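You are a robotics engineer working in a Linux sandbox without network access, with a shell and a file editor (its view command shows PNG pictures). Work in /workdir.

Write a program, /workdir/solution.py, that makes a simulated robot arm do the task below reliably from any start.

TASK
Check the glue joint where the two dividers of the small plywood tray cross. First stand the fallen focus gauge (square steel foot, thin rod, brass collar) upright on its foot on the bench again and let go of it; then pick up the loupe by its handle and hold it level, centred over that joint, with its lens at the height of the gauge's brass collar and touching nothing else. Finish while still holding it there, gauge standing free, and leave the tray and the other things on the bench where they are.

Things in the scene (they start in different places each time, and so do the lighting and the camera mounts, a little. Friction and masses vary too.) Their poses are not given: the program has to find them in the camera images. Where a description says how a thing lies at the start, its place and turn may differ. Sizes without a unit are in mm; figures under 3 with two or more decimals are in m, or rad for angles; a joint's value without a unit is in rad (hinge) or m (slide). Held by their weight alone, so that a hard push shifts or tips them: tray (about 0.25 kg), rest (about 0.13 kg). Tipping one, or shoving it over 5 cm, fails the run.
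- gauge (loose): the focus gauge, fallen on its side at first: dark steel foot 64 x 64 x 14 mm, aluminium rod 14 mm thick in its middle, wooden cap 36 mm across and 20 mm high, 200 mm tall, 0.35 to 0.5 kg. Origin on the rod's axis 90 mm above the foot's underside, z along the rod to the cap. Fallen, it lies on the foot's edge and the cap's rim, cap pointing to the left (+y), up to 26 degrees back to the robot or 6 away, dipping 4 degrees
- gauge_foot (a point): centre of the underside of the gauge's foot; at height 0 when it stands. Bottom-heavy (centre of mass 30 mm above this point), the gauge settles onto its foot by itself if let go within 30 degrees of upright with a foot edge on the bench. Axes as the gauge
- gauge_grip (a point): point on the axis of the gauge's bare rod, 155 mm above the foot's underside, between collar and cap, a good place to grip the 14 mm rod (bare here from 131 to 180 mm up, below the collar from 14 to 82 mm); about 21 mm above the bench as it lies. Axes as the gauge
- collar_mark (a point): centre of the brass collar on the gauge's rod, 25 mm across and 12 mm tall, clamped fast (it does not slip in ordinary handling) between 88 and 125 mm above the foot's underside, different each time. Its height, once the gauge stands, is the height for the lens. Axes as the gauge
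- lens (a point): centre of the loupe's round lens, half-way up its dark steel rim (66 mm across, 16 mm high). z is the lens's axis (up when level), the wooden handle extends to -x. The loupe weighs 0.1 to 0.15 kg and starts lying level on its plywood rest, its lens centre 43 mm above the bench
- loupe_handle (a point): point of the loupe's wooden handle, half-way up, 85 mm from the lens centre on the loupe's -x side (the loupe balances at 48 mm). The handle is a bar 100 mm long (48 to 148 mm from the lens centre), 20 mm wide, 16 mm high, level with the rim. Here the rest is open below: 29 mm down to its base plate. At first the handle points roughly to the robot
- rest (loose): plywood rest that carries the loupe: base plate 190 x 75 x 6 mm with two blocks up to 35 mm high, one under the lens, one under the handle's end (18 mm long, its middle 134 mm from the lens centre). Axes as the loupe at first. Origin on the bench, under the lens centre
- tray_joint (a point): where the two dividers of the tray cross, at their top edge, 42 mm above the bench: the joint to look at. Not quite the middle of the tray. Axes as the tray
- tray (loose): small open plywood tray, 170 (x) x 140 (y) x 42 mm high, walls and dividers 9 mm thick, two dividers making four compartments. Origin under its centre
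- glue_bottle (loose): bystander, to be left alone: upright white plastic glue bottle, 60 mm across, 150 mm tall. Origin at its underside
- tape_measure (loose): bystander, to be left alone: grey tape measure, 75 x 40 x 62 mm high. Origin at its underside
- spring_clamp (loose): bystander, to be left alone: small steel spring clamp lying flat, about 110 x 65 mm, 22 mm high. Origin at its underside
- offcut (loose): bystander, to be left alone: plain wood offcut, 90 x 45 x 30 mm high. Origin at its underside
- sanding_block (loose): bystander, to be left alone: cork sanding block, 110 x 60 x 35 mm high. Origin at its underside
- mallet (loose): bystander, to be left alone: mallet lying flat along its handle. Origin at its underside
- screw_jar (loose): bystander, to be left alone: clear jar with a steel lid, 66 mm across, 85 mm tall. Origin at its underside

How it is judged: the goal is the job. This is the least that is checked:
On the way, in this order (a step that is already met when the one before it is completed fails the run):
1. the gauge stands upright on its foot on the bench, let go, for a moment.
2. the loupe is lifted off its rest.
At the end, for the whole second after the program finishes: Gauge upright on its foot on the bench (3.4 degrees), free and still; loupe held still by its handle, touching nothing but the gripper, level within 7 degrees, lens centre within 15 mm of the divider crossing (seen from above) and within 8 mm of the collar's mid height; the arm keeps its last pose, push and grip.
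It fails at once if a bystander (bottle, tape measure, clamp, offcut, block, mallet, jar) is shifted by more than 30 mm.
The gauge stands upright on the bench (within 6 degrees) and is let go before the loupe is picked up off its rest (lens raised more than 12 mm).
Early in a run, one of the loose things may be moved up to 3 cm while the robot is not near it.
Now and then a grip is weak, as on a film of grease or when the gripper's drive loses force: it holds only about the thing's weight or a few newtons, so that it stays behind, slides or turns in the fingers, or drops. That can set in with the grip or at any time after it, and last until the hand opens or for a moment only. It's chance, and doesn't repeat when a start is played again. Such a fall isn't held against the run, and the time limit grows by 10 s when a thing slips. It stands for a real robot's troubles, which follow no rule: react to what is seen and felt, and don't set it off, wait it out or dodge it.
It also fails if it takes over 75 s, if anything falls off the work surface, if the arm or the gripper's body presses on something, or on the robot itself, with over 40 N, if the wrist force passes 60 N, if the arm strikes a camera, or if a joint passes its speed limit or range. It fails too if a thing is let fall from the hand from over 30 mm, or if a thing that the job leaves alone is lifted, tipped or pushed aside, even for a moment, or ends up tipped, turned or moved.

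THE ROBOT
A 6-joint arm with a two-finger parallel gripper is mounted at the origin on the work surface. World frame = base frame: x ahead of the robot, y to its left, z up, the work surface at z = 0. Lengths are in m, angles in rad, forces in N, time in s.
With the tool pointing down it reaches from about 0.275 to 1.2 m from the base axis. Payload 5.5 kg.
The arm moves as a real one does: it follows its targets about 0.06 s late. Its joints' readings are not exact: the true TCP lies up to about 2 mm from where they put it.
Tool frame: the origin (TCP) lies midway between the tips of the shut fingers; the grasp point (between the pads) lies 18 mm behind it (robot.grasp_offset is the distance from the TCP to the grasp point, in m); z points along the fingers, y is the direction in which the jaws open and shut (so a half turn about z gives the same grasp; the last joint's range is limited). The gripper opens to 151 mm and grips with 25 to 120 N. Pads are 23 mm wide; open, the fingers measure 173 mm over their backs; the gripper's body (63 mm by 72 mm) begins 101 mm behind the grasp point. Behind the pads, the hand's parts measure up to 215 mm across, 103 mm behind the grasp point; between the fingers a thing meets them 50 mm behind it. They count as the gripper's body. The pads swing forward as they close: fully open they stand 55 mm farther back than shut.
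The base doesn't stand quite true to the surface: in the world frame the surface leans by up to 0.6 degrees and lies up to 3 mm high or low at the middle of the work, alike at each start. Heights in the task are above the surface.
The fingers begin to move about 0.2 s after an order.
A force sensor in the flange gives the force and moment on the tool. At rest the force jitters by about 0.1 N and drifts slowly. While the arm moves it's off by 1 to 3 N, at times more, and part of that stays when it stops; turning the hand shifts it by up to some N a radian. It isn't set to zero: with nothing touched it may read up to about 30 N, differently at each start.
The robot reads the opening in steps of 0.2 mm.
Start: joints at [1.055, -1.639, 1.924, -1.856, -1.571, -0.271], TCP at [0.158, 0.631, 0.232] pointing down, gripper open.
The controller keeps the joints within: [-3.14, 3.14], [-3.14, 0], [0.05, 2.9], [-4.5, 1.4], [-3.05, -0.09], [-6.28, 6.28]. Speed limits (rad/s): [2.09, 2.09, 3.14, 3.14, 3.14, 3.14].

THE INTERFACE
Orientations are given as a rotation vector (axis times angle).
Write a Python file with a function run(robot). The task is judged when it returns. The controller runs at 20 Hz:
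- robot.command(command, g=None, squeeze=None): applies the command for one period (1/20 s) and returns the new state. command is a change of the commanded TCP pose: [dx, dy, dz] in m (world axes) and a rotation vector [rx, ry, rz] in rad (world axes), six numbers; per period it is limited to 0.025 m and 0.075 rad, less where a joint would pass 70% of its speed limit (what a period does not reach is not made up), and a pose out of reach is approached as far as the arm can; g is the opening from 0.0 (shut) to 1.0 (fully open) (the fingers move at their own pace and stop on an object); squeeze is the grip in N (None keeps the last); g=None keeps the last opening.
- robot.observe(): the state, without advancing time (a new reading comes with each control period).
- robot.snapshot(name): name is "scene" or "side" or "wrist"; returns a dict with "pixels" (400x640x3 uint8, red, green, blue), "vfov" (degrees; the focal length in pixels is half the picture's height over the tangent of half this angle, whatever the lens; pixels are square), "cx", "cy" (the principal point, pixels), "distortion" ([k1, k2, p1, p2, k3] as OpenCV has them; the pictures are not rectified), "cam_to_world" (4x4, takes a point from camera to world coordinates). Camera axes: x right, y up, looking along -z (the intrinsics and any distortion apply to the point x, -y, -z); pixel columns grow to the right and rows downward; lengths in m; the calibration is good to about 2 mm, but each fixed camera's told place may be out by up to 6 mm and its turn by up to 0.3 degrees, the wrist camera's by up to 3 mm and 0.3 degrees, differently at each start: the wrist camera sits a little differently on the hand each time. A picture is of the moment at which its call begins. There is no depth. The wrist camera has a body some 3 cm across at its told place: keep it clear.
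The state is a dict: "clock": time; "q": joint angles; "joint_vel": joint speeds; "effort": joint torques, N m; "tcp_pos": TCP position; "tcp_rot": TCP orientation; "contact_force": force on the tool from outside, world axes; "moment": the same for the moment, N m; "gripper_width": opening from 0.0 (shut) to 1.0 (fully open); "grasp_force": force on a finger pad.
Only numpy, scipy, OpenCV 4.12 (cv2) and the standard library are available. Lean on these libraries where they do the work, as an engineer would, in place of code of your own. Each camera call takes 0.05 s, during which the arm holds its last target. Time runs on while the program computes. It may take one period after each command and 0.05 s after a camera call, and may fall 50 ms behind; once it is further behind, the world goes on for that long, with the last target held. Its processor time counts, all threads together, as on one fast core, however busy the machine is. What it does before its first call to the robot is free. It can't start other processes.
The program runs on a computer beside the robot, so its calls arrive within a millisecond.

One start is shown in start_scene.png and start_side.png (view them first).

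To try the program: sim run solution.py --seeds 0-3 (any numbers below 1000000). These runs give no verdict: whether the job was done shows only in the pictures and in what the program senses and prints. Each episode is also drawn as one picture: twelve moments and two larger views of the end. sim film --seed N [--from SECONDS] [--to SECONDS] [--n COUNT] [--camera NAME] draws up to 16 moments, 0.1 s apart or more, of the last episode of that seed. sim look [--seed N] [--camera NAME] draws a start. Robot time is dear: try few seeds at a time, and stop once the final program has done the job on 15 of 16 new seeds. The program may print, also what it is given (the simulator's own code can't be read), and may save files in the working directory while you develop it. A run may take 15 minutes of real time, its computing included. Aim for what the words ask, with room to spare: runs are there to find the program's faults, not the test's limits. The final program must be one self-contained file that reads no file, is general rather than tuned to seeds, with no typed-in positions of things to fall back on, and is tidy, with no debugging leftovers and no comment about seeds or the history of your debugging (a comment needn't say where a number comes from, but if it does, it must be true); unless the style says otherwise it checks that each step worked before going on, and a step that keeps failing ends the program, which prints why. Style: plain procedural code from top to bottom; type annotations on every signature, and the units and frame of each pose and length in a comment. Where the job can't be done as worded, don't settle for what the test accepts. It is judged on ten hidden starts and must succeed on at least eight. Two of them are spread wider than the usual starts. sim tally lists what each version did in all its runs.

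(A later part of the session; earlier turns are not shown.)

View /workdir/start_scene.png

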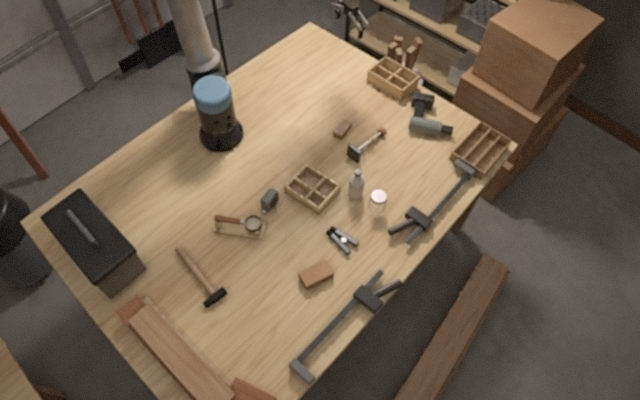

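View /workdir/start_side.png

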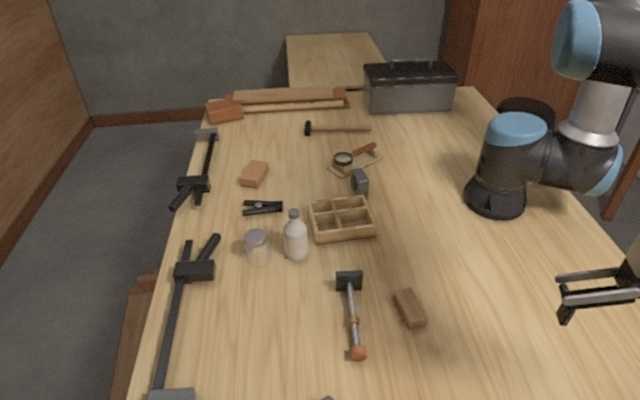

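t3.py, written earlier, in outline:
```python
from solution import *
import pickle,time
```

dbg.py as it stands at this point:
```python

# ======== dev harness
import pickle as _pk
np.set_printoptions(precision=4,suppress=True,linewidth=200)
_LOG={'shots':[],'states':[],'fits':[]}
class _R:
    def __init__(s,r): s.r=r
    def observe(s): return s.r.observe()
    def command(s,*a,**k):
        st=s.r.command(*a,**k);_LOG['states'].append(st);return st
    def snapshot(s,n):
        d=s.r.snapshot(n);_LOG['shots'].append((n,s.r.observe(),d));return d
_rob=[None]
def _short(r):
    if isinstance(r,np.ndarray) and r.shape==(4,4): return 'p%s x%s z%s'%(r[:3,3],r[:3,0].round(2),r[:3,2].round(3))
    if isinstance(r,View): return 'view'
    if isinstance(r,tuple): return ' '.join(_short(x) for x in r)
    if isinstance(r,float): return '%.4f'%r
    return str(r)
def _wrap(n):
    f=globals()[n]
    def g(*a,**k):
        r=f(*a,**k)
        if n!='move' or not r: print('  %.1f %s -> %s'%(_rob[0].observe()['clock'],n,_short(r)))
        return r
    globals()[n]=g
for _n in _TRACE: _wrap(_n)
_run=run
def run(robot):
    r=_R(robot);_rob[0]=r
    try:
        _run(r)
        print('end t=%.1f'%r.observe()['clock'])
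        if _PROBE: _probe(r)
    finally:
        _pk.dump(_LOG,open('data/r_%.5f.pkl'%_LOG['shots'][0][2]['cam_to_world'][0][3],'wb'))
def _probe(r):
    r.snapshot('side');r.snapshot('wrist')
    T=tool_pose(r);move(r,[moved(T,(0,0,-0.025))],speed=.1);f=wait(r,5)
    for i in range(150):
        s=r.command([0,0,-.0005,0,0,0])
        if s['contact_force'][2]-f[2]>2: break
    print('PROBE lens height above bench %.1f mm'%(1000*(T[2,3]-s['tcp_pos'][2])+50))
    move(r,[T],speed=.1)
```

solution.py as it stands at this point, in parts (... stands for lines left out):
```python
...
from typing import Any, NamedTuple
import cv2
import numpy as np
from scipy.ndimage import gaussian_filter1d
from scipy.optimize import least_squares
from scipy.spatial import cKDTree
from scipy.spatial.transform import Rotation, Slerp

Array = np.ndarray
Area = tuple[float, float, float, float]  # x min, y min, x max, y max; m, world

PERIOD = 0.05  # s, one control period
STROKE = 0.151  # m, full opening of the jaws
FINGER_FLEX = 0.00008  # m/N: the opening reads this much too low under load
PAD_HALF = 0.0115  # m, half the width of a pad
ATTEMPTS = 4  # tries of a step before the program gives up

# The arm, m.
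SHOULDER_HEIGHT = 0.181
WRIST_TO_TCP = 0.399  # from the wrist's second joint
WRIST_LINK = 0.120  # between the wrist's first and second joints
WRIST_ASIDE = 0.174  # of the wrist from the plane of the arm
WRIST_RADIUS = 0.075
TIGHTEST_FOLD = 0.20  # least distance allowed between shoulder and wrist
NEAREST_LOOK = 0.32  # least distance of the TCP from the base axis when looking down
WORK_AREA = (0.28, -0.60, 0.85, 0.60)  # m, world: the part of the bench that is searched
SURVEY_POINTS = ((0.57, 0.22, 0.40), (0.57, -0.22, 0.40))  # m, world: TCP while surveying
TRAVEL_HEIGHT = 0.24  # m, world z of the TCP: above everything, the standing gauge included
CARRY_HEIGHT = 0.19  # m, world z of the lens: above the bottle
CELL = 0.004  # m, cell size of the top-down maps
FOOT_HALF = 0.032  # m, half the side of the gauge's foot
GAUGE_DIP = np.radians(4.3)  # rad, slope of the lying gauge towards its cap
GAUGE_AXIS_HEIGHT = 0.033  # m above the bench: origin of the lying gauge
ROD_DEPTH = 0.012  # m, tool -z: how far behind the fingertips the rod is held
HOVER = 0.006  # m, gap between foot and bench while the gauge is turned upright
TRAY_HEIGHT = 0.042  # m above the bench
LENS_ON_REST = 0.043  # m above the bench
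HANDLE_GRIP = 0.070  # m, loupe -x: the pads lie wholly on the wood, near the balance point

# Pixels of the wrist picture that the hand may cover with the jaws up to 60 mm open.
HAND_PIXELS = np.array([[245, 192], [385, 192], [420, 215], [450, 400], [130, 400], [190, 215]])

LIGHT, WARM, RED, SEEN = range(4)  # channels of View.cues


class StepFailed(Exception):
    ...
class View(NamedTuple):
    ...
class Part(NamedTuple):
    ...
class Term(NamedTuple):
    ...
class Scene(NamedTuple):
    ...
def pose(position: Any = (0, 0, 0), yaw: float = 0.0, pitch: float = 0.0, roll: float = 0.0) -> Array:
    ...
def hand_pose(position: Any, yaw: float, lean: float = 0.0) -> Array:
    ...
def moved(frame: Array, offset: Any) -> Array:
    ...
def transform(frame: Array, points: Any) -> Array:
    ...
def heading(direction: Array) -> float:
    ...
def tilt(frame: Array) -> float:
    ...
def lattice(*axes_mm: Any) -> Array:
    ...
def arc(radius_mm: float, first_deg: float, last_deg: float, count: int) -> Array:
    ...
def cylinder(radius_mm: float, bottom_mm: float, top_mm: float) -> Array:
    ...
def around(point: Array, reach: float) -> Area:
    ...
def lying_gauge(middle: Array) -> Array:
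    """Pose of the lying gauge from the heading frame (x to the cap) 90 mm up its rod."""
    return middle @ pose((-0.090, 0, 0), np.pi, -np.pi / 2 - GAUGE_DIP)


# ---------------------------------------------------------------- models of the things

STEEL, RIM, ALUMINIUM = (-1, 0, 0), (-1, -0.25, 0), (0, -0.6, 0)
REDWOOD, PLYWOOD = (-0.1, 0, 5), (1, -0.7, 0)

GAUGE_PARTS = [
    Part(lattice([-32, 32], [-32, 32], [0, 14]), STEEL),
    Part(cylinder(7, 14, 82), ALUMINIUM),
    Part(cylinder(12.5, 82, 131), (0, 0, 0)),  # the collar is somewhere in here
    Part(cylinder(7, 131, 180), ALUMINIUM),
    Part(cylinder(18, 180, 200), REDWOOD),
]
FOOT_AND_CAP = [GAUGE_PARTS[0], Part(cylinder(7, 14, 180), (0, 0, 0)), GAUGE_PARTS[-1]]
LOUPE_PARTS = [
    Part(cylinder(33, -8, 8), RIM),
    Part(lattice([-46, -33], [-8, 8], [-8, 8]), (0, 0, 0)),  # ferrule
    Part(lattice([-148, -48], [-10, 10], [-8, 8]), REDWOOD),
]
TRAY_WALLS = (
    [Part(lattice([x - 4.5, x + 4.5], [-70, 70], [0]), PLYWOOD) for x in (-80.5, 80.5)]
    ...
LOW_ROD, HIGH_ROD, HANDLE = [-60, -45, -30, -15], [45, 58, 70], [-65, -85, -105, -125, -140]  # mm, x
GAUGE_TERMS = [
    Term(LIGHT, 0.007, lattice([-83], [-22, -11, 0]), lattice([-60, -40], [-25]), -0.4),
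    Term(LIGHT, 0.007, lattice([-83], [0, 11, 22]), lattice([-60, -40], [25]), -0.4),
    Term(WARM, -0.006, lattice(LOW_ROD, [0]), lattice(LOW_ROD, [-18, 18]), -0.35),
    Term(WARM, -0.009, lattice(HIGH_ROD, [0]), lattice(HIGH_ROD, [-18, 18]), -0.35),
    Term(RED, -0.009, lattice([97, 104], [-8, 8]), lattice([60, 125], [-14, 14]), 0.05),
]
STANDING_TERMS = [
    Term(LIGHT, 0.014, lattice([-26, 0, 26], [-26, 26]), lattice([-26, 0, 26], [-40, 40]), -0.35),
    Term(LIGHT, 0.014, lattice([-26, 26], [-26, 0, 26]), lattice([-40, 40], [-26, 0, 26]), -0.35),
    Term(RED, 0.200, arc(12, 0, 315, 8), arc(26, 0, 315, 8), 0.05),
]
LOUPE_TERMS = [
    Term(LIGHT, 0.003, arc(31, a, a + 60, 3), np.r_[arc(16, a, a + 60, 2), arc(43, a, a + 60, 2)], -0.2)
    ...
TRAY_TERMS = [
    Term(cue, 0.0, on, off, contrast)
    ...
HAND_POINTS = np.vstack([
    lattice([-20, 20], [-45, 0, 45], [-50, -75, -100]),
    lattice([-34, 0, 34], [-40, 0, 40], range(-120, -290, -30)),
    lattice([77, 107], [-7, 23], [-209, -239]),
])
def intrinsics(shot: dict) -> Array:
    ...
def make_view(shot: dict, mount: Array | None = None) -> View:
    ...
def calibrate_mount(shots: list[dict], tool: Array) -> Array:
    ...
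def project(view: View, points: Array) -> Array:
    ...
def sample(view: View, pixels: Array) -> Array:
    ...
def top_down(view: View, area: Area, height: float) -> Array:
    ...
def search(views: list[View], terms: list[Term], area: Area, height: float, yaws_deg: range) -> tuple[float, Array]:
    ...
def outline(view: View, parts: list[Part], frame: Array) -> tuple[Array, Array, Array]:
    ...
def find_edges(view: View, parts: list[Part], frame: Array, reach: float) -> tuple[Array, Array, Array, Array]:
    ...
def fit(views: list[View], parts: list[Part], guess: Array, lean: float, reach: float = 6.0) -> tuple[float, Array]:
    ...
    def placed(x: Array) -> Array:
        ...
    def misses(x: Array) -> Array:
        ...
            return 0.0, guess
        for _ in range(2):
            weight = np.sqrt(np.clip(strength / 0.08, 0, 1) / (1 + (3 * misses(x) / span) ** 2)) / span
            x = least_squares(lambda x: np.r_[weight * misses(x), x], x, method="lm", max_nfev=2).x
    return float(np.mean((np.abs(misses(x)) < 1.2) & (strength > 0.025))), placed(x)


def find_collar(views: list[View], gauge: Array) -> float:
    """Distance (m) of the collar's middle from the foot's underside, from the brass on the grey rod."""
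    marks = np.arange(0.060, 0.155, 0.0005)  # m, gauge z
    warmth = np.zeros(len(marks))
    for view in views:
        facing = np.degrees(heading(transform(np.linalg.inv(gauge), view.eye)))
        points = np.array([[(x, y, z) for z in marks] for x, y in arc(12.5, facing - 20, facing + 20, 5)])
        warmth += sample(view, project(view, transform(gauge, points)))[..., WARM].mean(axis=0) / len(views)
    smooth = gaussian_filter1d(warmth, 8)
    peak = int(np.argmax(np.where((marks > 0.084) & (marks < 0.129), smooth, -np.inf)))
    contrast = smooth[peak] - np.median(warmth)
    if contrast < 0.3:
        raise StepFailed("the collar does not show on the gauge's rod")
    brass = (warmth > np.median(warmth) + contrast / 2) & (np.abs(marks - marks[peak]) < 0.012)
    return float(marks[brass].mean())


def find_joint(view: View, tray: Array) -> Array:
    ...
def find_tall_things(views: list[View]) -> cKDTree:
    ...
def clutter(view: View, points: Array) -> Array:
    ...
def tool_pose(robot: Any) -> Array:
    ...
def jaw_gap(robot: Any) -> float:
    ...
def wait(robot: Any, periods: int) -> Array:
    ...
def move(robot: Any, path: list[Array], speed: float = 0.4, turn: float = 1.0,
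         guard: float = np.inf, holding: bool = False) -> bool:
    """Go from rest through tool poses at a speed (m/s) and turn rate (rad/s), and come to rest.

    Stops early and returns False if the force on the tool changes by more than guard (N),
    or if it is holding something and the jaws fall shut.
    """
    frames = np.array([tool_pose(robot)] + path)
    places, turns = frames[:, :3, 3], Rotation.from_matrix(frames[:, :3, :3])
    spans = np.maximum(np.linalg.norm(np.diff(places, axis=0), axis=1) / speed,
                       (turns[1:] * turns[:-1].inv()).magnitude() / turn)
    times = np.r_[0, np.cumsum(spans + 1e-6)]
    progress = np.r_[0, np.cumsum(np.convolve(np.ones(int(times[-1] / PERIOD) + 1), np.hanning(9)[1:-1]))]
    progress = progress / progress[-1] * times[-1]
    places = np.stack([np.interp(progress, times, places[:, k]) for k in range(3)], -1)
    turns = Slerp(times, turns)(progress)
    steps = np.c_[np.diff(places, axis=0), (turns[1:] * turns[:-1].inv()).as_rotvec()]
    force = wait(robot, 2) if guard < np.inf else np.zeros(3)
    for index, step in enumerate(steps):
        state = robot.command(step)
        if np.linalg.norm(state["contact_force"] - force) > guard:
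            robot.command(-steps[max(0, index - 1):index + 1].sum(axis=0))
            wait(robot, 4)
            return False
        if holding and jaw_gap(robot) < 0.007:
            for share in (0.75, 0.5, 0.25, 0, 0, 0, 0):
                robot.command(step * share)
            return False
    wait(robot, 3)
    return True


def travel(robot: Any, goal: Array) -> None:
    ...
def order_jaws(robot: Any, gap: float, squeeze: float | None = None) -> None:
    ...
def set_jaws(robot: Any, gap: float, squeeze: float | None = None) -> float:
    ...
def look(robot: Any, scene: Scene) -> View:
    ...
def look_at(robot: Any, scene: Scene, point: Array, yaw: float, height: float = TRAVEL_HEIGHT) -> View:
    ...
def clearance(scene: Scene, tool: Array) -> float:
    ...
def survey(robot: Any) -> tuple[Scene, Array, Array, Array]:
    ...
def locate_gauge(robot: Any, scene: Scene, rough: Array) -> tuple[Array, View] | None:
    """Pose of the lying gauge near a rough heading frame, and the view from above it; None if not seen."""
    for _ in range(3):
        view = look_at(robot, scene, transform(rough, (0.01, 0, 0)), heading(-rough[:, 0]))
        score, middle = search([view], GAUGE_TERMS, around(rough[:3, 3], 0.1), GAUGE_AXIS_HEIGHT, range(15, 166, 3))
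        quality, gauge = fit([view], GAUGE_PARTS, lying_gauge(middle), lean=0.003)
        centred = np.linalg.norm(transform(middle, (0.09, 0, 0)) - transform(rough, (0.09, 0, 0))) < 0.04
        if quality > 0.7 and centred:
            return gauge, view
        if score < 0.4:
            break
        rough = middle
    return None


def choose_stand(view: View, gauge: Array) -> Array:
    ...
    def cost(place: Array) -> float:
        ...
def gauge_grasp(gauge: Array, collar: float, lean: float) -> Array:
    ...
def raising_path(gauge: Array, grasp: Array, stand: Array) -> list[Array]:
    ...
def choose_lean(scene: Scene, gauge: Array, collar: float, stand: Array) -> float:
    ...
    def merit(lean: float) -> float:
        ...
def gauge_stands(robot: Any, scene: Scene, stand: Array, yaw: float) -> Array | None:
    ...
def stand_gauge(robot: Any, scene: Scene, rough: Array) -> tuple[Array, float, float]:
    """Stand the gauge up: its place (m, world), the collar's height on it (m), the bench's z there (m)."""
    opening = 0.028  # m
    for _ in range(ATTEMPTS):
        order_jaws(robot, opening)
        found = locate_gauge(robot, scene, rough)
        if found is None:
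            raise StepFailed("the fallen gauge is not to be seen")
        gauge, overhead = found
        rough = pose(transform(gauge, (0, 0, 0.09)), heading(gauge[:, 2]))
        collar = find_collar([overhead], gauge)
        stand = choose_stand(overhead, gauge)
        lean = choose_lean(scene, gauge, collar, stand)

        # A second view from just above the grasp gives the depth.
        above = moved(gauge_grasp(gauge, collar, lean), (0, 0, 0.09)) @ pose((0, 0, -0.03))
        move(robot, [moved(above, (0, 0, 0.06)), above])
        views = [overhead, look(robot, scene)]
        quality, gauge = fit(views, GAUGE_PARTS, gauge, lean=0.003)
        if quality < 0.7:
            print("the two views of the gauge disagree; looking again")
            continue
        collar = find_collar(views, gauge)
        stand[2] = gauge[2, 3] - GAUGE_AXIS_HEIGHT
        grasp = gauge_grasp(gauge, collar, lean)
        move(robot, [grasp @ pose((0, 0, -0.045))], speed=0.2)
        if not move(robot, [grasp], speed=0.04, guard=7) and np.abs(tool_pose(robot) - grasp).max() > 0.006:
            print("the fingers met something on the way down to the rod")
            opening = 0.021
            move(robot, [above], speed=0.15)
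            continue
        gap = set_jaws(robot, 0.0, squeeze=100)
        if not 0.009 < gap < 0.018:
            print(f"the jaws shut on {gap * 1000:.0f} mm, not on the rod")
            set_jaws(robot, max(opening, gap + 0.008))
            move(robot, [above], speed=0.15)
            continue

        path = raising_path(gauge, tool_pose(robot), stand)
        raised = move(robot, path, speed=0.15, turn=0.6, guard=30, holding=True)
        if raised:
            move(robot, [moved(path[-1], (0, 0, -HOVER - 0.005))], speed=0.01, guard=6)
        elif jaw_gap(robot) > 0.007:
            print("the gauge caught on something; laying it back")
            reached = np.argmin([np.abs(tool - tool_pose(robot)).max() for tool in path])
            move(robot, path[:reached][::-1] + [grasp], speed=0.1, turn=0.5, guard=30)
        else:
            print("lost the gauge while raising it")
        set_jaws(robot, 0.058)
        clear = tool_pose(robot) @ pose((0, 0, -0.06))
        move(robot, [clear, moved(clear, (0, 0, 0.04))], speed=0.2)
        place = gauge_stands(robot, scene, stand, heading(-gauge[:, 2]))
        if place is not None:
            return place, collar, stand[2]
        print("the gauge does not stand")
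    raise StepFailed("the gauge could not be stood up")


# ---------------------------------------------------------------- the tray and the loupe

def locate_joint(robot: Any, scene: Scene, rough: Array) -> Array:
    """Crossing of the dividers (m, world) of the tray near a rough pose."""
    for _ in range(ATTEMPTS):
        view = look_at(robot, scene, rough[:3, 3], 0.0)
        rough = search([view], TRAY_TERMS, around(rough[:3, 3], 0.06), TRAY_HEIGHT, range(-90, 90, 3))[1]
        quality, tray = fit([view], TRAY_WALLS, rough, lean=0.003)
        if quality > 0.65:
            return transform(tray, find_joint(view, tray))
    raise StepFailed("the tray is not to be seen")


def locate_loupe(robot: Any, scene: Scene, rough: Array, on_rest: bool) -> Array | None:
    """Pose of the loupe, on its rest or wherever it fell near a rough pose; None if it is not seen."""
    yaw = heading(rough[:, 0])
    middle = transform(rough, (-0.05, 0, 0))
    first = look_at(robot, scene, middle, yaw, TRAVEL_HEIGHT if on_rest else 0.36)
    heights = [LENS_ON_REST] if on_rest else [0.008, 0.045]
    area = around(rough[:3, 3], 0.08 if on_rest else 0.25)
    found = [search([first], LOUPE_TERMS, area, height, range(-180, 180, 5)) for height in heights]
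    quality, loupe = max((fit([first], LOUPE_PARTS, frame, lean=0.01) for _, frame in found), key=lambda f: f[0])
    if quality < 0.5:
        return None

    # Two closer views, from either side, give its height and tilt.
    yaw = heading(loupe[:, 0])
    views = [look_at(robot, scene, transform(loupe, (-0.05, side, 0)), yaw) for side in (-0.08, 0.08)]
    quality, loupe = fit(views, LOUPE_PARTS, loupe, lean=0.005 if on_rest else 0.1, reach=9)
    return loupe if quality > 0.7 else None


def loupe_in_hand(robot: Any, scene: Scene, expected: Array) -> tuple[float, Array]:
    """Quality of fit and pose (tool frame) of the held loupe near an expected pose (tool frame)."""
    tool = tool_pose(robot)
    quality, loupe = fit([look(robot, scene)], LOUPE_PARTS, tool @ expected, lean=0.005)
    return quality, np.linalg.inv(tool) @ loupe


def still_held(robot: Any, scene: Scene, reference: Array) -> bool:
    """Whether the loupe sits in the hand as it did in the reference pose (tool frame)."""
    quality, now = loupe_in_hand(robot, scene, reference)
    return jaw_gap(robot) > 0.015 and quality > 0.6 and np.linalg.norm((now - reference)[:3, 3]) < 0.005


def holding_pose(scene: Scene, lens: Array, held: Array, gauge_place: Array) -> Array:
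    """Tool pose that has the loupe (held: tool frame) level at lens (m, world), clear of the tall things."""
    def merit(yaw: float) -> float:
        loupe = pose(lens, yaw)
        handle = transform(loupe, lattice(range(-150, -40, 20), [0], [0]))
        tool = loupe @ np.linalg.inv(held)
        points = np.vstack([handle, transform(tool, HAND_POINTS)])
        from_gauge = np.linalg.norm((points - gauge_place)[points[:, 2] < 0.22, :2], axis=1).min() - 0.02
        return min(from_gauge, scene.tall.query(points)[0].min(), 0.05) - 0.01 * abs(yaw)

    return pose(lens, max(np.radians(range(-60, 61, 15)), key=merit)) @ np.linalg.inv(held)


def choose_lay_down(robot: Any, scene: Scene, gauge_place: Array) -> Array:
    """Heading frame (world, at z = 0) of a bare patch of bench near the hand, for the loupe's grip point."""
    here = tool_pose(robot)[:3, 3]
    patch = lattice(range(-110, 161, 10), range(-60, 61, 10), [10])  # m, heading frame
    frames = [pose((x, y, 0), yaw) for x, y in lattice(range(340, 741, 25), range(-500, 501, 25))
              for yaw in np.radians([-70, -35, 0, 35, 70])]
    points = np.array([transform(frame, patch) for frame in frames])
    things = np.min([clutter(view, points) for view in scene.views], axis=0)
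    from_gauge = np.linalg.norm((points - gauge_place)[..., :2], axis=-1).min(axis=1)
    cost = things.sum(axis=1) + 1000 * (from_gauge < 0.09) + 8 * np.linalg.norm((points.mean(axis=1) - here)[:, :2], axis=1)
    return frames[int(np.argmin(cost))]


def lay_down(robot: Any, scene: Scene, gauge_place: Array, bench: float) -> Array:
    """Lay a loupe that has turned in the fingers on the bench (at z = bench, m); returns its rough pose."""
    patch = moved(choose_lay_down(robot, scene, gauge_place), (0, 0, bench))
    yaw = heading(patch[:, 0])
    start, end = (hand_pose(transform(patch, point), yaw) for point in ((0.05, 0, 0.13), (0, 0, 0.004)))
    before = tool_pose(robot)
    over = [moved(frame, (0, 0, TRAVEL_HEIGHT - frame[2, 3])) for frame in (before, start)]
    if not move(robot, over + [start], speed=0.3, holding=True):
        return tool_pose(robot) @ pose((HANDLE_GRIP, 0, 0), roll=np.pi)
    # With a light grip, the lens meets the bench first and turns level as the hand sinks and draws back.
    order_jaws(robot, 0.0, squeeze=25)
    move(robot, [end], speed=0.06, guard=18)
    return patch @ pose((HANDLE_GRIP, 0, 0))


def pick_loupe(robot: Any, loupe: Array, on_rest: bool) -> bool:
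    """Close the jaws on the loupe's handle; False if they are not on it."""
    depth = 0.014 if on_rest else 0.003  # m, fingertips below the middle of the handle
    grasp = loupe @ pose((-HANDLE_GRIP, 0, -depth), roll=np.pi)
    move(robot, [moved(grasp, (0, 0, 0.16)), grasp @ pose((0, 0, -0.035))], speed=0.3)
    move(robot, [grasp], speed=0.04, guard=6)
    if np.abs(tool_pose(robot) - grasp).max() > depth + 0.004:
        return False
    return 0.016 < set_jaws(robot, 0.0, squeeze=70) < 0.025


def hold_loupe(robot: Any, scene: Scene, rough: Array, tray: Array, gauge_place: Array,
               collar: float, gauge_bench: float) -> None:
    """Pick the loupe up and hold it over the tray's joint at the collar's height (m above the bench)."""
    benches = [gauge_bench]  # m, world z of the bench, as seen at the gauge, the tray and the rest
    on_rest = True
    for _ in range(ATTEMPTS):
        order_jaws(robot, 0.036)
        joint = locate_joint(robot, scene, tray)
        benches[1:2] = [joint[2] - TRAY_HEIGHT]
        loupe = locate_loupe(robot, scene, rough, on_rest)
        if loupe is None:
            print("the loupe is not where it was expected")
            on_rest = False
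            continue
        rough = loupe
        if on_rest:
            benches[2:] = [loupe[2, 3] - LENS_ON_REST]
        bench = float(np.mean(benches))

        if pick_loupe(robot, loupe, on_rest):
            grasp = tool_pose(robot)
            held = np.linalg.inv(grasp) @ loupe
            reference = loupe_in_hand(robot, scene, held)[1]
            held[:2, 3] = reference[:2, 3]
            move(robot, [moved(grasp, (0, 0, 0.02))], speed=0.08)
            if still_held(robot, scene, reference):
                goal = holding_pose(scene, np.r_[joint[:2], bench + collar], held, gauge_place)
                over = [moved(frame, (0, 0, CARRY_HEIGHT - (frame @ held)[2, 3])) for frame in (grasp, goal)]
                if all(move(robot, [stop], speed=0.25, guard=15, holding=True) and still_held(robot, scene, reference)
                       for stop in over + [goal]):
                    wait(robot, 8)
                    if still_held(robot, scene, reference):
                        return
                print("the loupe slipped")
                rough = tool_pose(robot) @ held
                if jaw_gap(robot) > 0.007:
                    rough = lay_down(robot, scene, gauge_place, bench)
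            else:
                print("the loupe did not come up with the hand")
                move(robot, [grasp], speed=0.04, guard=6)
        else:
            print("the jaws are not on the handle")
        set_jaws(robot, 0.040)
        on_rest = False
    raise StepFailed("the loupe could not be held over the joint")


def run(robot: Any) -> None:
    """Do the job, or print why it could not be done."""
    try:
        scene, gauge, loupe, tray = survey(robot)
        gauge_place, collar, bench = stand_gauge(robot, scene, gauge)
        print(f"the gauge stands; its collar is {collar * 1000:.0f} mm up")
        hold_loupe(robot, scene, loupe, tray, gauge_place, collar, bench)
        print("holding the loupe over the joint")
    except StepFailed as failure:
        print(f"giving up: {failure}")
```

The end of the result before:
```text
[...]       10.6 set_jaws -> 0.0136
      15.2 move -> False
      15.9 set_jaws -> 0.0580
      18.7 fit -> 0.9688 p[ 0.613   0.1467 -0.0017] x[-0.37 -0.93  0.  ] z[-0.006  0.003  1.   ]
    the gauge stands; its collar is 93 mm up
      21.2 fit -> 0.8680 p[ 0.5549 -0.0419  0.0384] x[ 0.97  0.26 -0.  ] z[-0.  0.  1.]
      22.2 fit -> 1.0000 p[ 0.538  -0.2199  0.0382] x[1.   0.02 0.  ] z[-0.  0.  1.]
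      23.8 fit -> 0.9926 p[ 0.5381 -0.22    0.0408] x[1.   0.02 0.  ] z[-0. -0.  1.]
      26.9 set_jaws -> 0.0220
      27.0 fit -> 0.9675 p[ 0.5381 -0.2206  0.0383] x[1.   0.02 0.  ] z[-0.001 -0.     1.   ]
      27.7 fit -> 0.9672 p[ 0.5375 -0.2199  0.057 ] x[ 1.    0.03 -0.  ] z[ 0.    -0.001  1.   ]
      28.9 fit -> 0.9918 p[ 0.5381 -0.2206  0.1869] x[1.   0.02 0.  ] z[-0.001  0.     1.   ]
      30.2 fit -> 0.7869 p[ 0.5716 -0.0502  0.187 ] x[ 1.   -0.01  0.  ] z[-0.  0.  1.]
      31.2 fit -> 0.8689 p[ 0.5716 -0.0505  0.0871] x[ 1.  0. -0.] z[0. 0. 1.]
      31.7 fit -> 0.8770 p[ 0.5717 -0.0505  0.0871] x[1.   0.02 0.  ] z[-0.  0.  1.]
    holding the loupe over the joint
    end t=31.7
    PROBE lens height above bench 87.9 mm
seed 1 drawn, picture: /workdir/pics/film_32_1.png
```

```bash
cd /workdir; python3 - <<'E'
from t3 import *
L=pickle.load(open('data/run0.pkl','rb'))
for s in L['states'][::3]:
    if 10.6<s['clock']<11.6 or 15<s['clock']<16.2 or 26.8<s['clock']<30 or 32.4<s['clock']<34.2: print('%.2f %.1f %.1f'%(s['clock'],s['gripper_width']*151,s['grasp_force']),s['tcp_pos'],s['contact_force'].round(1))
sh=[x[2] for x in L['shots']];print([round(x[1]['clock'],1) for x in L['shots']])
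st=L['shots'][3][1];T=pose(st['tcp_pos']);T[:3,:3]=Rotation.from_rotvec(st['tcp_rot']).as_matrix()
m=calibrate_mount(sh[2:4],T);print(m)
V=[make_view(sh[k],m) for k in (4,5)]
G=lying_gauge(pose((.516,-.252,.033),np.arctan2(.922,-.381)));G[:3,3]=(.6527,.278,.043)
ims=[draw(sh[k],v,GAUGE_PARTS,G) for k,v in zip((4,5),V)]
G[2,3]=.031
q,G=fit(V,GAUGE_PARTS,G,.003);print(q,G[:3,3],find_collar(V,G))
ims+=[draw(sh[k],v,GAUGE_PARTS,G) for k,v in zip((4,5),V)]
cv2.imwrite('m.png',cv2.resize(np.hstack(ims),None,fx=1.5,fy=1.5))
E
```

View /workdir/m.png

View /workdir/pics/film_31_0.png

```text
10.72 28.0 0.0 [0.599  0.408  0.0222] [  7.9   0.5 -17.8]
10.88 13.7 0.9 [0.599  0.408  0.0222] [  7.3   1.  -18. ]
11.03 5.0 80.7 [0.5997 0.4084 0.0229] [  8.7   2.3 -11.4]
11.18 5.0 80.7 [0.5996 0.4084 0.0229] [  8.5   2.  -11.8]
11.32 5.0 80.2 [0.5992 0.4082 0.0233] [  6.9   0.8 -20.1]
11.47 5.0 80.3 [0.5988 0.4076 0.0307] [  8.7  -0.  -22.2]
15.07 5.0 80.8 [0.6308 0.3329 0.153 ] [  6.7   3.3 -31.3]
15.22 5.0 80.8 [0.6308 0.333  0.1515] [  6.7   3.4 -31. ]
15.38 5.0 80.8 [0.631  0.3331 0.15  ] [  7.1   2.8 -31.9]
15.53 5.0 80.8 [0.6311 0.3332 0.1485] [  6.4   2.9 -32.2]
15.68 5.0 80.8 [0.6311 0.3332 0.1473] [  8.1   3.2 -32. ]
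15.82 5.0 80.8 [0.6312 0.3332 0.1469] [  7.5   3.6 -32.3]
15.97 5.0 80.8 [0.6311 0.3332 0.1469] [  7.3   4.1 -31.9]
16.12 5.0 80.8 [0.6312 0.3332 0.147 ] [  7.8   3.8 -32.3]
26.83 36.0 0.0 [ 0.4961 -0.2508  0.0263] [ 11.2   1.5 -21.8]
26.98 36.0 0.0 [ 0.4962 -0.2509  0.0263] [ 11.    1.1 -22.3]
27.13 29.6 0.0 [ 0.4962 -0.2509  0.0263] [ 11.2   1.2 -22.2]
27.28 16.3 70.7 [ 0.4966 -0.2513  0.0269] [  9.7   3.5 -11.4]
27.48 18.7 28.6 [ 0.4962 -0.2509  0.0271] [ 11.    2.2 -23.6]
27.63 18.9 21.6 [ 0.4959 -0.2507  0.0326] [ 10.7   2.2 -23.6]
27.78 15.7 75.1 [ 0.4961 -0.2508  0.0418] [ 10.8   2.5 -22.2]
27.93 15.7 75.1 [ 0.4962 -0.2509  0.0462] [ 10.4   1.6 -22.9]
28.08 15.7 75.1 [ 0.4961 -0.2508  0.0463] [ 11.4   1.9 -23.6]
28.28 15.7 75.1 [ 0.4961 -0.2508  0.0463] [ 10.5   2.1 -23.6]
28.43 15.7 75.1 [ 0.4957 -0.2505  0.0524] [  9.8   1.1 -26.3]
28.58 15.7 75.1 [ 0.4959 -0.2506  0.0798] [ 12.4   1.8 -25.9]
28.73 15.7 75.1 [ 0.4964 -0.2511  0.1158] [ 10.1   2.4 -23.9]
28.88 15.7 75.1 [ 0.4966 -0.2513  0.151 ] [  9.3   0.3 -22.4]
29.03 15.7 75.1 [ 0.4971 -0.2517  0.1742] [ 11.    2.1 -20.9]
29.18 15.7 75.1 [ 0.4968 -0.2515  0.1771] [ 10.8   1.3 -23.6]
29.63 15.7 75.1 [ 0.4965 -0.2512  0.1774] [ 11.1   1.4 -26.2]
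29.78 15.7 75.1 [ 0.4962 -0.2509  0.1929] [ 10.5   4.2 -25.3]
29.93 15.7 75.2 [ 0.4955 -0.2515  0.2328] [ 18.3   2.6 -16.4]
32.48 15.7 75.2 [ 0.3493 -0.2257  0.0742] [  8.1  -0.1 -22.1]
32.63 15.7 75.2 [ 0.3482 -0.2226  0.066 ] [  8.8  -1.5 -22.7]
32.78 15.7 75.2 [ 0.3471 -0.2196  0.0578] [  7.9  -0.9 -22. ]
32.93 15.7 75.2 [ 0.346  -0.2165  0.0496] [  8.1  -1.5 -23. ]
33.08 15.7 75.2 [ 0.3449 -0.2134  0.0414] [  8.8  -0.2 -22.6]
33.23 15.7 75.2 [ 0.3438 -0.2104  0.0332] [  9.   -0.7 -22.9]
33.38 15.7 75.2 [ 0.3427 -0.2074  0.025 ] [  7.7  -0.3 -22.9]
33.53 15.7 75.2 [ 0.3415 -0.2043  0.0167] [  7.8  -0.8 -22.7]
33.68 15.7 75.2 [ 0.3405 -0.2013  0.009 ] [  8.8  -0.5 -23. ]
33.83 15.7 75.2 [ 0.3399 -0.1999  0.0055] [  8.9  -0.5 -23.2]
33.98 15.7 75.2 [ 0.34   -0.2     0.0054] [  8.4  -0.8 -22.6]
34.13 15.7 75.2 [ 0.34   -0.2     0.0054] [  8.2  -0.9 -22.8]
[0.1, 0.1, 2.2, 3.7, 6.5, 8.0, 19.2, 21.0, 22.3, 23.1, 24.1, 27.3, 28.1, 29.3, 36.9, 38.6, 39.6, 40.5, 43.8, 44.6, 45.9, 47.8, 48.7, 49.1, 49.2, 49.2]
[-0.0001 -0.0029  0.    ]
0.9539748953974896 [0.6514 0.2814 0.0297] 0.11925000000000005
```

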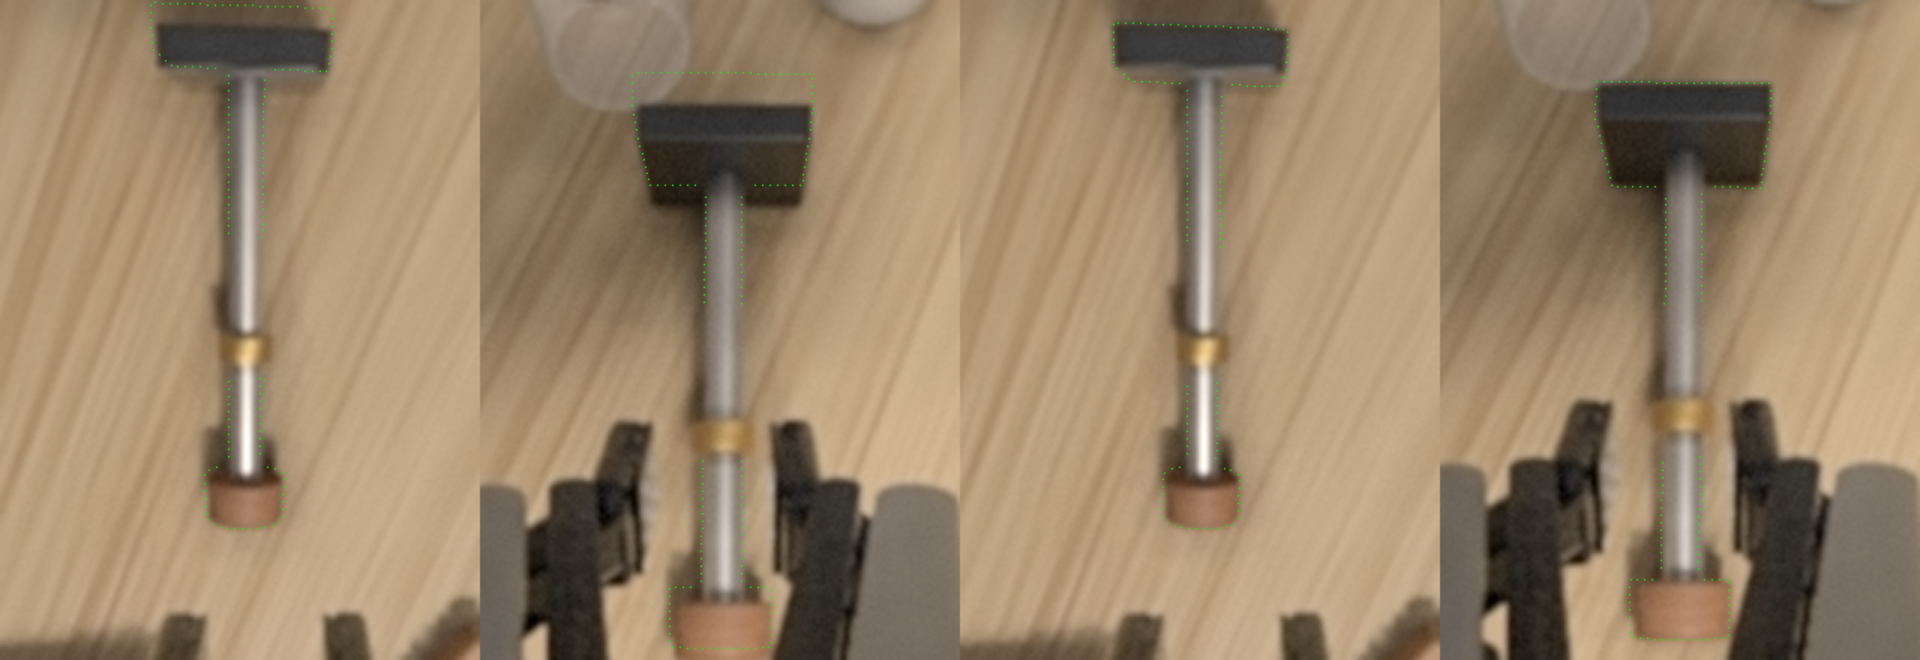

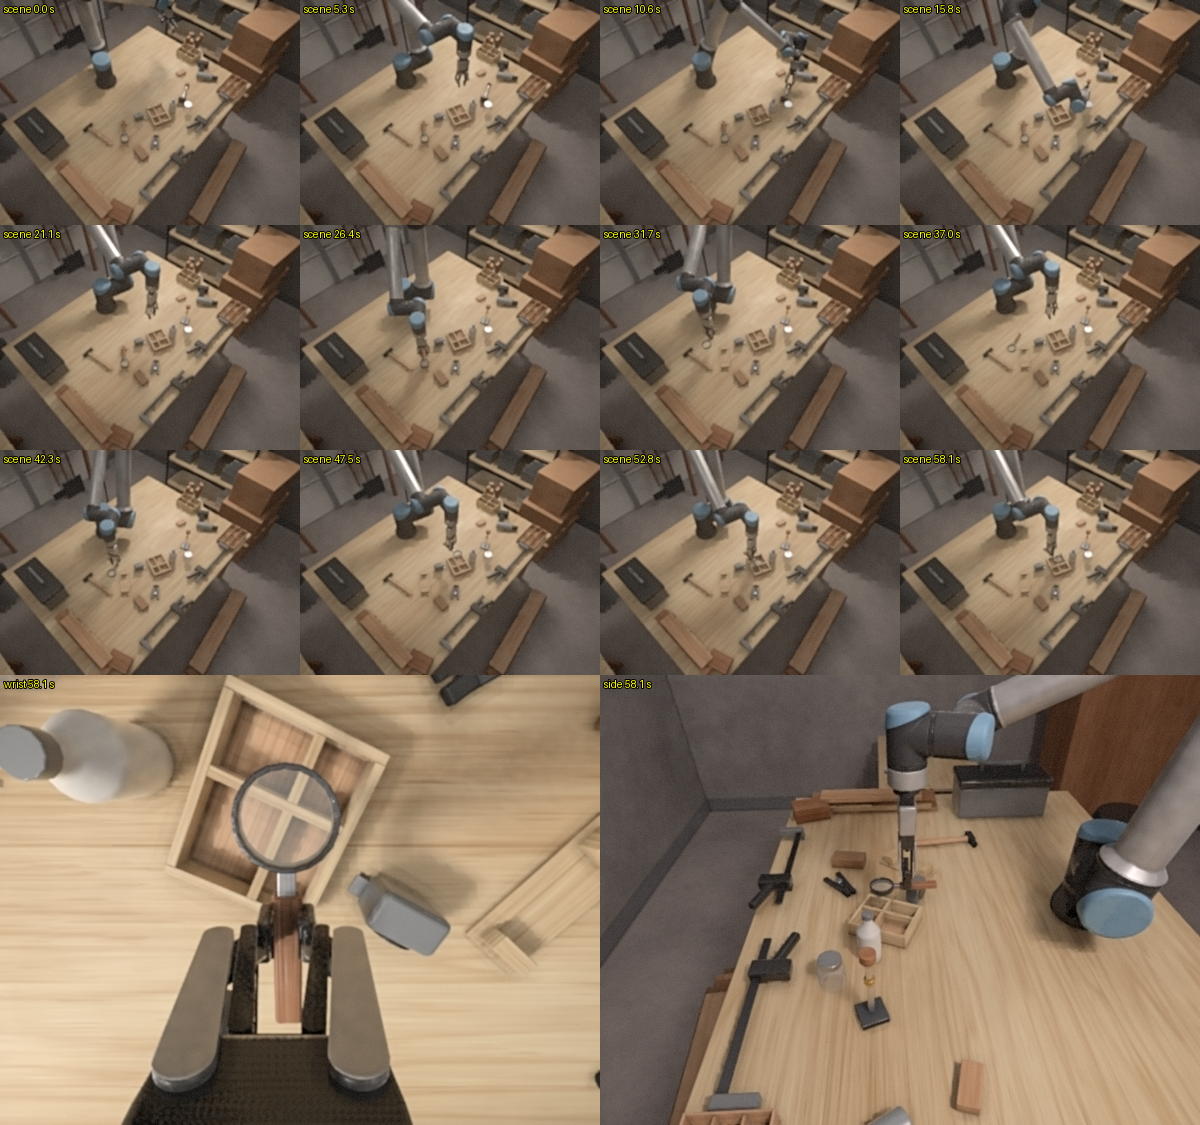

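```bash
cd /workdir; python3 - <<'E'
s=open('solution.py').read()
def rep(a,b):
    global s
    assert s.count(a)==1,(s.count(a),a); s=s.replace(a,b)
rep("FINGER_FLEX = 0.00008","FINGER_FLEX = 0.00007")
rep("STEEL, RIM, ALUMINIUM = (-1, 0, 0), (-1, -0.25, 0), (0, -0.6, 0)\nREDWOOD, PLYWOOD = (-0.1, 0, 5), (1, -0.7, 0)","STEEL, ALUMINIUM, REDWOOD, PLYWOOD = (-1, -0.25, 0), (0, -0.6, 0), (-0.1, 0, 5), (1, -0.7, 0)")
rep("8), RIM)","8), STEEL)")
rep('''def find_collar(''','''def best_fit(views: list[View], parts: list[Part], guesses: list[Array], lean: float,
             reach: float = 6.0) -> tuple[float, Array]:
    """The best of the fits from several guessed poses; one alone can settle on a shadow's edge."""
    return max((fit(views, parts, guess, lean, reach) for guess in guesses), key=lambda result: result[0])


def fit_lying_gauge(views: list[View], guess: Array) -> tuple[float, Array]:
    """Quality of fit and pose of the gauge lying on the bench near a guessed pose."""
    on_bench = moved(guess, (0, 0, GAUGE_AXIS_HEIGHT - guess[2, 3]))
    guesses = [on_bench @ pose(shift) for shift in lattice([0], [0], [0, -5, 5, -10, 10])]
    return best_fit(views, GAUGE_PARTS, guesses, lean=0.003, reach=5)


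def find_collar(''')
rep("fit([view], GAUGE_PARTS, lying_gauge(middle), lean=0.003)","fit_lying_gauge([view], lying_gauge(middle))")
rep('''        quality, gauge = fit(views, GAUGE_PARTS, gauge, lean=0.003)
        if quality < 0.7:''','''        quality, gauge = fit_lying_gauge(views, gauge)
        if quality < 0.7:''')
rep("-HOVER - 0.005","-HOVER - 0.008")
a=s.index('# ---------------------------------------------------------------- the tray and the loupe')
s=s[:a]+'''# ---------------------------------------------------------------- the tray and the loupe

def locate_tray(robot: Any, scene: Scene, rough: Array) -> tuple[Array, View]:
    """Pose of the tray near a rough pose, and the view from above it."""
    for _ in range(ATTEMPTS):
        view = look_at(robot, scene, rough[:3, 3], 0.0)
        yaw = round(np.degrees(heading(rough[:, 0])))
        rough = search([view], TRAY_TERMS, around(rough[:3, 3], 0.06), TRAY_HEIGHT, range(yaw - 30, yaw + 31, 3))[1]
        guesses = [moved(rough, shift) for shift in lattice([-2, 2], [-2, 2], [0])]
        quality, tray = best_fit([view], TRAY_WALLS, guesses, lean=0.003, reach=5)
        if quality > 0.6:
            return tray, view
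    raise StepFailed("the tray is not to be seen")


def locate_loupe(robot: Any, scene: Scene, rough: Array, on_rest: bool) -> Array | None:
    """Pose of the loupe near a rough pose, on its rest or wherever it came to lie; None if it is not seen."""
    if on_rest:
        look_height, reach, heights, lean, tilts = TRAVEL_HEIGHT, 0.08, [LENS_ON_REST], 0.005, [np.eye(4)]
    else:
        look_height, reach, heights, lean = 0.36, 0.25, [0.008, 0.045], 0.15
        tilts = [pose(pitch=pitch, roll=roll) for pitch, roll in ((0, 0), (0.3, 0), (-0.3, 0), (0, 0.4), (0, -0.4))]
    for ahead in (0.0, 0.15, -0.15):
        middle = transform(rough, (-0.05, 0, 0)) + (ahead, 0, 0)
        view = look_at(robot, scene, middle, heading(rough[:, 0]) if on_rest else 0.0, look_height)
        found = [search([view], LOUPE_TERMS, around(middle, reach + 0.05), z, range(-180, 180, 5))[1] for z in heights]
        quality, loupe = best_fit([view], LOUPE_PARTS, [frame @ turn for frame in found for turn in tilts], lean)
        if quality < 0.7:
            continue

        # Two closer views, from either side, give its height and tilt.
        views = [look_at(robot, scene, transform(loupe, (-0.05, side, 0)), heading(loupe[:, 0]))
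                 for side in (-0.07, 0.07)]
        sight = (view.eye - loupe[:3, 3]) / (view.eye[2] - loupe[2, 3])
        guesses = [moved(loupe, sight * rise) @ turn for rise in (0, -0.015, 0.015) for turn in tilts[:3]]
        quality, loupe = best_fit(views, LOUPE_PARTS, guesses, lean)
        if quality > 0.75:
            return loupe
    return None


def pick_loupe(robot: Any, scene: Scene, loupe: Array, on_rest: bool) -> bool:
    """Close the jaws on the loupe's handle; False if they are not on it."""
    depth = 0.014 if on_rest else 0.004  # m, fingertips below the middle of the handle
    grasps = [loupe @ pose((-grip, 0, -depth), roll=np.pi) for grip in HANDLE_GRIPS]
    grasp = max(grasps, key=lambda tool: min(clearance(scene, tool), 0.01))
    near = grasp @ pose((0, 0, -0.035))
    travel(robot, moved(near, (0, 0, 0.04)))
    if move(robot, [near], speed=0.1, guard=10):
        move(robot, [grasp], speed=0.04, guard=6)
    if np.abs(tool_pose(robot) - grasp).max() > depth + 0.002:
        return False
    return 0.016 < set_jaws(robot, 0.0, LOUPE_SQUEEZE) < 0.025


def lens_in_hand(robot: Any, scene: Scene, held: Array) -> Array | None:
    """The lens centre (m, tool frame) as seen near the held pose (tool frame); None if it is not there."""
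    tool = tool_pose(robot)
    quality, loupe = fit([look(robot, scene)], LOUPE_PARTS, tool @ held, lean=0.005)
    return transform(np.linalg.inv(tool), loupe[:3, 3]) if quality > 0.6 else None


def holding_yaw(scene: Scene, lens: Array, held: Array) -> float:
    """Heading (rad) of the loupe (held: tool frame) at lens (m, world) that keeps clear of the tall things."""
    def merit(yaw: float) -> float:
        handle = transform(pose(lens, yaw), lattice(range(-150, -40, 20), [-10, 10], [0]))
        tool = pose(lens, yaw) @ np.linalg.inv(held)
        return min(0.04, scene.tall.query(handle)[0].min(), clearance(scene, tool)) - 0.01 * abs(yaw)

    return max(np.radians(range(-60, 61, 15)), key=merit)


def carry_loupe(robot: Any, scene: Scene, loupe: Array, lens: Array) -> bool:
    """Carry the gripped loupe from its pose to lie level at lens (m, world); False as soon as it slips."""
    held = np.linalg.inv(tool_pose(robot)) @ loupe  # tool frame
    reference = lens_in_hand(robot, scene, held)
    if reference is None:
        return False
    held[:2, 3] = reference[:2]  # the jaws have centred it
    goal = pose(lens, holding_yaw(scene, lens, held))
    route = np.linspace(loupe[:3, 3], lens, 12) * (1, 1, 0) + (0, 0, GAUGE_HEIGHT)
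    height = CARRY_HEIGHT if scene.tall.query(route)[0].min() > 0.04 and not near_gauge(scene, route) else TRAVEL_HEIGHT
    over = [moved(frame, (0, 0, height - frame[2, 3])) for frame in (loupe, goal)]

    # It is checked at every stop, and twice more at the goal; a slight shift in the fingers is allowed for.
    shift = np.zeros(3)  # m, tool frame
    for stop, speed in zip([moved(loupe, (0, 0, 0.02))] + over + [goal] * 3, (0.08, 0.25, 0.25, 0.2, 0.05, 0.05)):
        if not move(robot, [stop @ np.linalg.inv(moved(held, shift))], speed, guard=15, holding=True):
            return False
        seen = lens_in_hand(robot, scene, held)
        if seen is None or np.linalg.norm(seen - reference) > SLIP_ALLOWED:
            return False
        shift = seen - reference
    return robot.observe()["grasp_force"] > LOUPE_SQUEEZE / 2


def choose_lay_down(robot: Any, scene: Scene) -> Array:
    """Heading frame (world, at z = 0) of a bare patch of bench near the hand, for the loupe's grip point."""
    patch = lattice(range(-110, 161, 15), range(-60, 61, 12), [10])  # m, heading frame
    frames = [pose((x, y, 0), yaw) for x, y in lattice(range(340, 741, 40), range(-480, 481, 40))
              for yaw in np.radians([-70, -35, 0, 35, 70])]
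    points = np.array([transform(frame, patch) for frame in frames])
    things = np.min([clutter(view, points) for view in scene.views], axis=0).sum(axis=1)
    crowded = scene.tall.query(points[:, ::7] + (0, 0, 0.07))[0].min(axis=1) < 0.04
    distance = np.linalg.norm((points.mean(axis=1) - tool_pose(robot)[:3, 3])[:, :2], axis=1)
    return frames[int(np.argmin(things + 100 * crowded + 5 * distance))]


def put_down(robot: Any, scene: Scene, grasp: Array, bench: float) -> None:
    """Set down a loupe that slipped but is still in the jaws, gripped at grasp; bench is its z (m, world)."""
    here = tool_pose(robot)
    if np.linalg.norm((here - grasp)[:3, 3]) < 0.03:
        move(robot, [grasp], speed=0.04, guard=6)
        return
    patch = moved(choose_lay_down(robot, scene), (0, 0, bench))
    start, end = (hand_pose(transform(patch, point), heading(patch[:, 0])) for point in ((0.05, 0, 0.13), (0, 0, 0.005)))
    over = [moved(frame, (0, 0, TRAVEL_HEIGHT - frame[2, 3])) for frame in (here, start)]
    if move(robot, over + [start], speed=0.3, holding=True):
        # With the grip eased, a drooping lens meets the bench and turns level as the hand sinks and draws back.
        order_jaws(robot, jaw_gap(robot) - 0.002)
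        move(robot, [end], speed=0.07, guard=18, holding=True)


def hold_loupe(robot: Any, scene: Scene, rough: Array, tray: Array, collar: float, gauge_bench: float) -> None:
    """Hold the loupe over the tray's joint, collar (m) above the bench, whose z at the gauge is gauge_bench (m)."""
    order_jaws(robot, LOUPE_OPENING)
    tray, view = locate_tray(robot, scene, tray)
    joint = find_joint(view, tray)  # m, tray frame
    benches = [gauge_bench, tray[2, 3] - TRAY_HEIGHT]  # m, world z
    for attempt in range(ATTEMPTS):
        on_rest = attempt == 0
        if not on_rest:
            tray = locate_tray(robot, scene, tray)[0]
        loupe = locate_loupe(robot, scene, rough, on_rest)
        if loupe is None:
            print("the loupe is not to be seen")
            continue
        if on_rest:
            benches.append(loupe[2, 3] - LENS_ON_REST)
        bench = float(np.mean(benches))
        rough = loupe
        if pick_loupe(robot, scene, loupe, on_rest):
            grasp = tool_pose(robot)
            if carry_loupe(robot, scene, loupe, np.r_[transform(tray, joint)[:2], bench + collar]):
                return
            print("the loupe slipped")
            if jaw_gap(robot) > EMPTY_GAP:
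                put_down(robot, scene, grasp, bench)
            rough = tool_pose(robot) @ np.linalg.inv(grasp) @ loupe
        else:
            print("the jaws are not on the handle")
        set_jaws(robot, LOUPE_OPENING)
        move(robot, [tool_pose(robot) @ pose((0, 0, -0.03))], speed=0.15)
    raise StepFailed("the loupe could not be held over the joint")


def run(robot: Any) -> None:
    """Do the job, or print why it could not be done."""
    try:
        scene, gauge, loupe, tray = survey(robot)
        place, collar, bench = stand_gauge(robot, scene, gauge)
        print(f"the gauge stands; its collar is {collar * 1000:.0f} mm up")
        standing = place + lattice([-15, 15], [-15, 15], range(0, 201, 10))
        scene = scene._replace(tall=cKDTree(np.vstack([scene.tall.data, standing])))
        hold_loupe(robot, scene, loupe, tray, collar, bench)
        print("holding the loupe over the joint")
    except StepFailed as failure:
        print(f"giving up: {failure}")
'''
rep('''    route = np.linspace(loupe[:3, 3], lens, 12) * (1, 1, 0) + (0, 0, GAUGE_HEIGHT)
    height = CARRY_HEIGHT if scene.tall.query(route)[0].min() > 0.04 and not near_gauge(scene, route) else TRAVEL_HEIGHT
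''','''    too_tall = scene.tall.data[scene.tall.data[:, 2] > CARRY_HEIGHT - 0.025]
    route = np.linspace(loupe[:2, 3], lens[:2], 12)
    height = TRAVEL_HEIGHT if np.any(np.linalg.norm(route[:, None] - too_tall[:, :2], axis=-1) < 0.17) else CARRY_HEIGHT
''')
rep('''HANDLE_GRIP = 0.070  # m, loupe -x: the pads lie wholly on the wood, near the balance point
''','''HANDLE_GRIPS = (0.070, 0.090, 0.110)  # m, loupe -x: places to grip, the one nearest the balance point first
LOUPE_OPENING = 0.036  # m
LOUPE_SQUEEZE = 70.0  # N
SLIP_ALLOWED = 0.004  # m: the lens may shift this far in the hand before the loupe is gripped anew
''')
rep("PAD_HALF =","EMPTY_GAP = 0.007  # m: jaws closer than this hold nothing\nPAD_HALF =")
rep("holding and jaw_gap(robot) < 0.007","holding and jaw_gap(robot) < EMPTY_GAP")
rep("elif jaw_gap(robot) > 0.007","elif jaw_gap(robot) > EMPTY_GAP")
open('solution.py','w').write(s)
s=open('dbg.py').read()
s=s.replace("T=tool_pose(r);move(r,[moved(T,(0,0,-0.025))],speed=.1)","T=tool_pose(r);move(r,[moved(T,(.045,0,-0.025))],speed=.1)").replace("lens height above bench %.1f mm'%(1000*(T[2,3]-s['tcp_pos'][2])+50)","TCP height over tray top %.1f mm'%(1000*(T[2,3]-s['tcp_pos'][2]))")
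open('dbg.py','w').write(s)
E
cat > t7.py <<'E'
from t3 import *
for sd in (0,1,8,10,19):
    L=pickle.load(open(f'data/run{sd}.pkl','rb'));sh=[x[2] for x in L['shots']]
    st=L['shots'][3][1];T=pose(st['tcp_pos']);T[:3,:3]=Rotation.from_rotvec(st['tcp_rot']).as_matrix()
    m=calibrate_mount(sh[2:4],T);V=[make_view(sh[k],m) for k in (4,5)]
    sc,M=search(V[:1],GAUGE_TERMS,around(V[0].eye,.1),.033,range(15,166,3));t=time.time()
    q,G=fit_lying_gauge(V[:1],lying_gauge(M));q2,G2=fit_lying_gauge(V,G)
    print(sd,m,'%.2f %.2f'%(q,q2),G[:3,3],G2[:3,3],'%.4f'%find_collar(V,G2),['%.4f'%find_collar([v],G2) for v in V],'%.2f'%(time.time()-t))
E
python3 t7.py
```

```text
Traceback (most recent call last):
  File "/workdir/t7.py", line 8, in <module>
    print(sd,m,'%.2f %.2f'%(q,q2),G[:3,3],G2[:3,3],'%.4f'%find_collar(V,G2),['%.4f'%find_collar([v],G2) for v in V],'%.2f'%(time.time()-t))
                                                                                    ~~~~~~~~~~~^^^^^^^^
  File "/workdir/solution.py", line 414, in find_collar
    raise StepFailed("the collar does not show on the gauge's rod")
solution.StepFailed: the collar does not show on the gauge's rod
```

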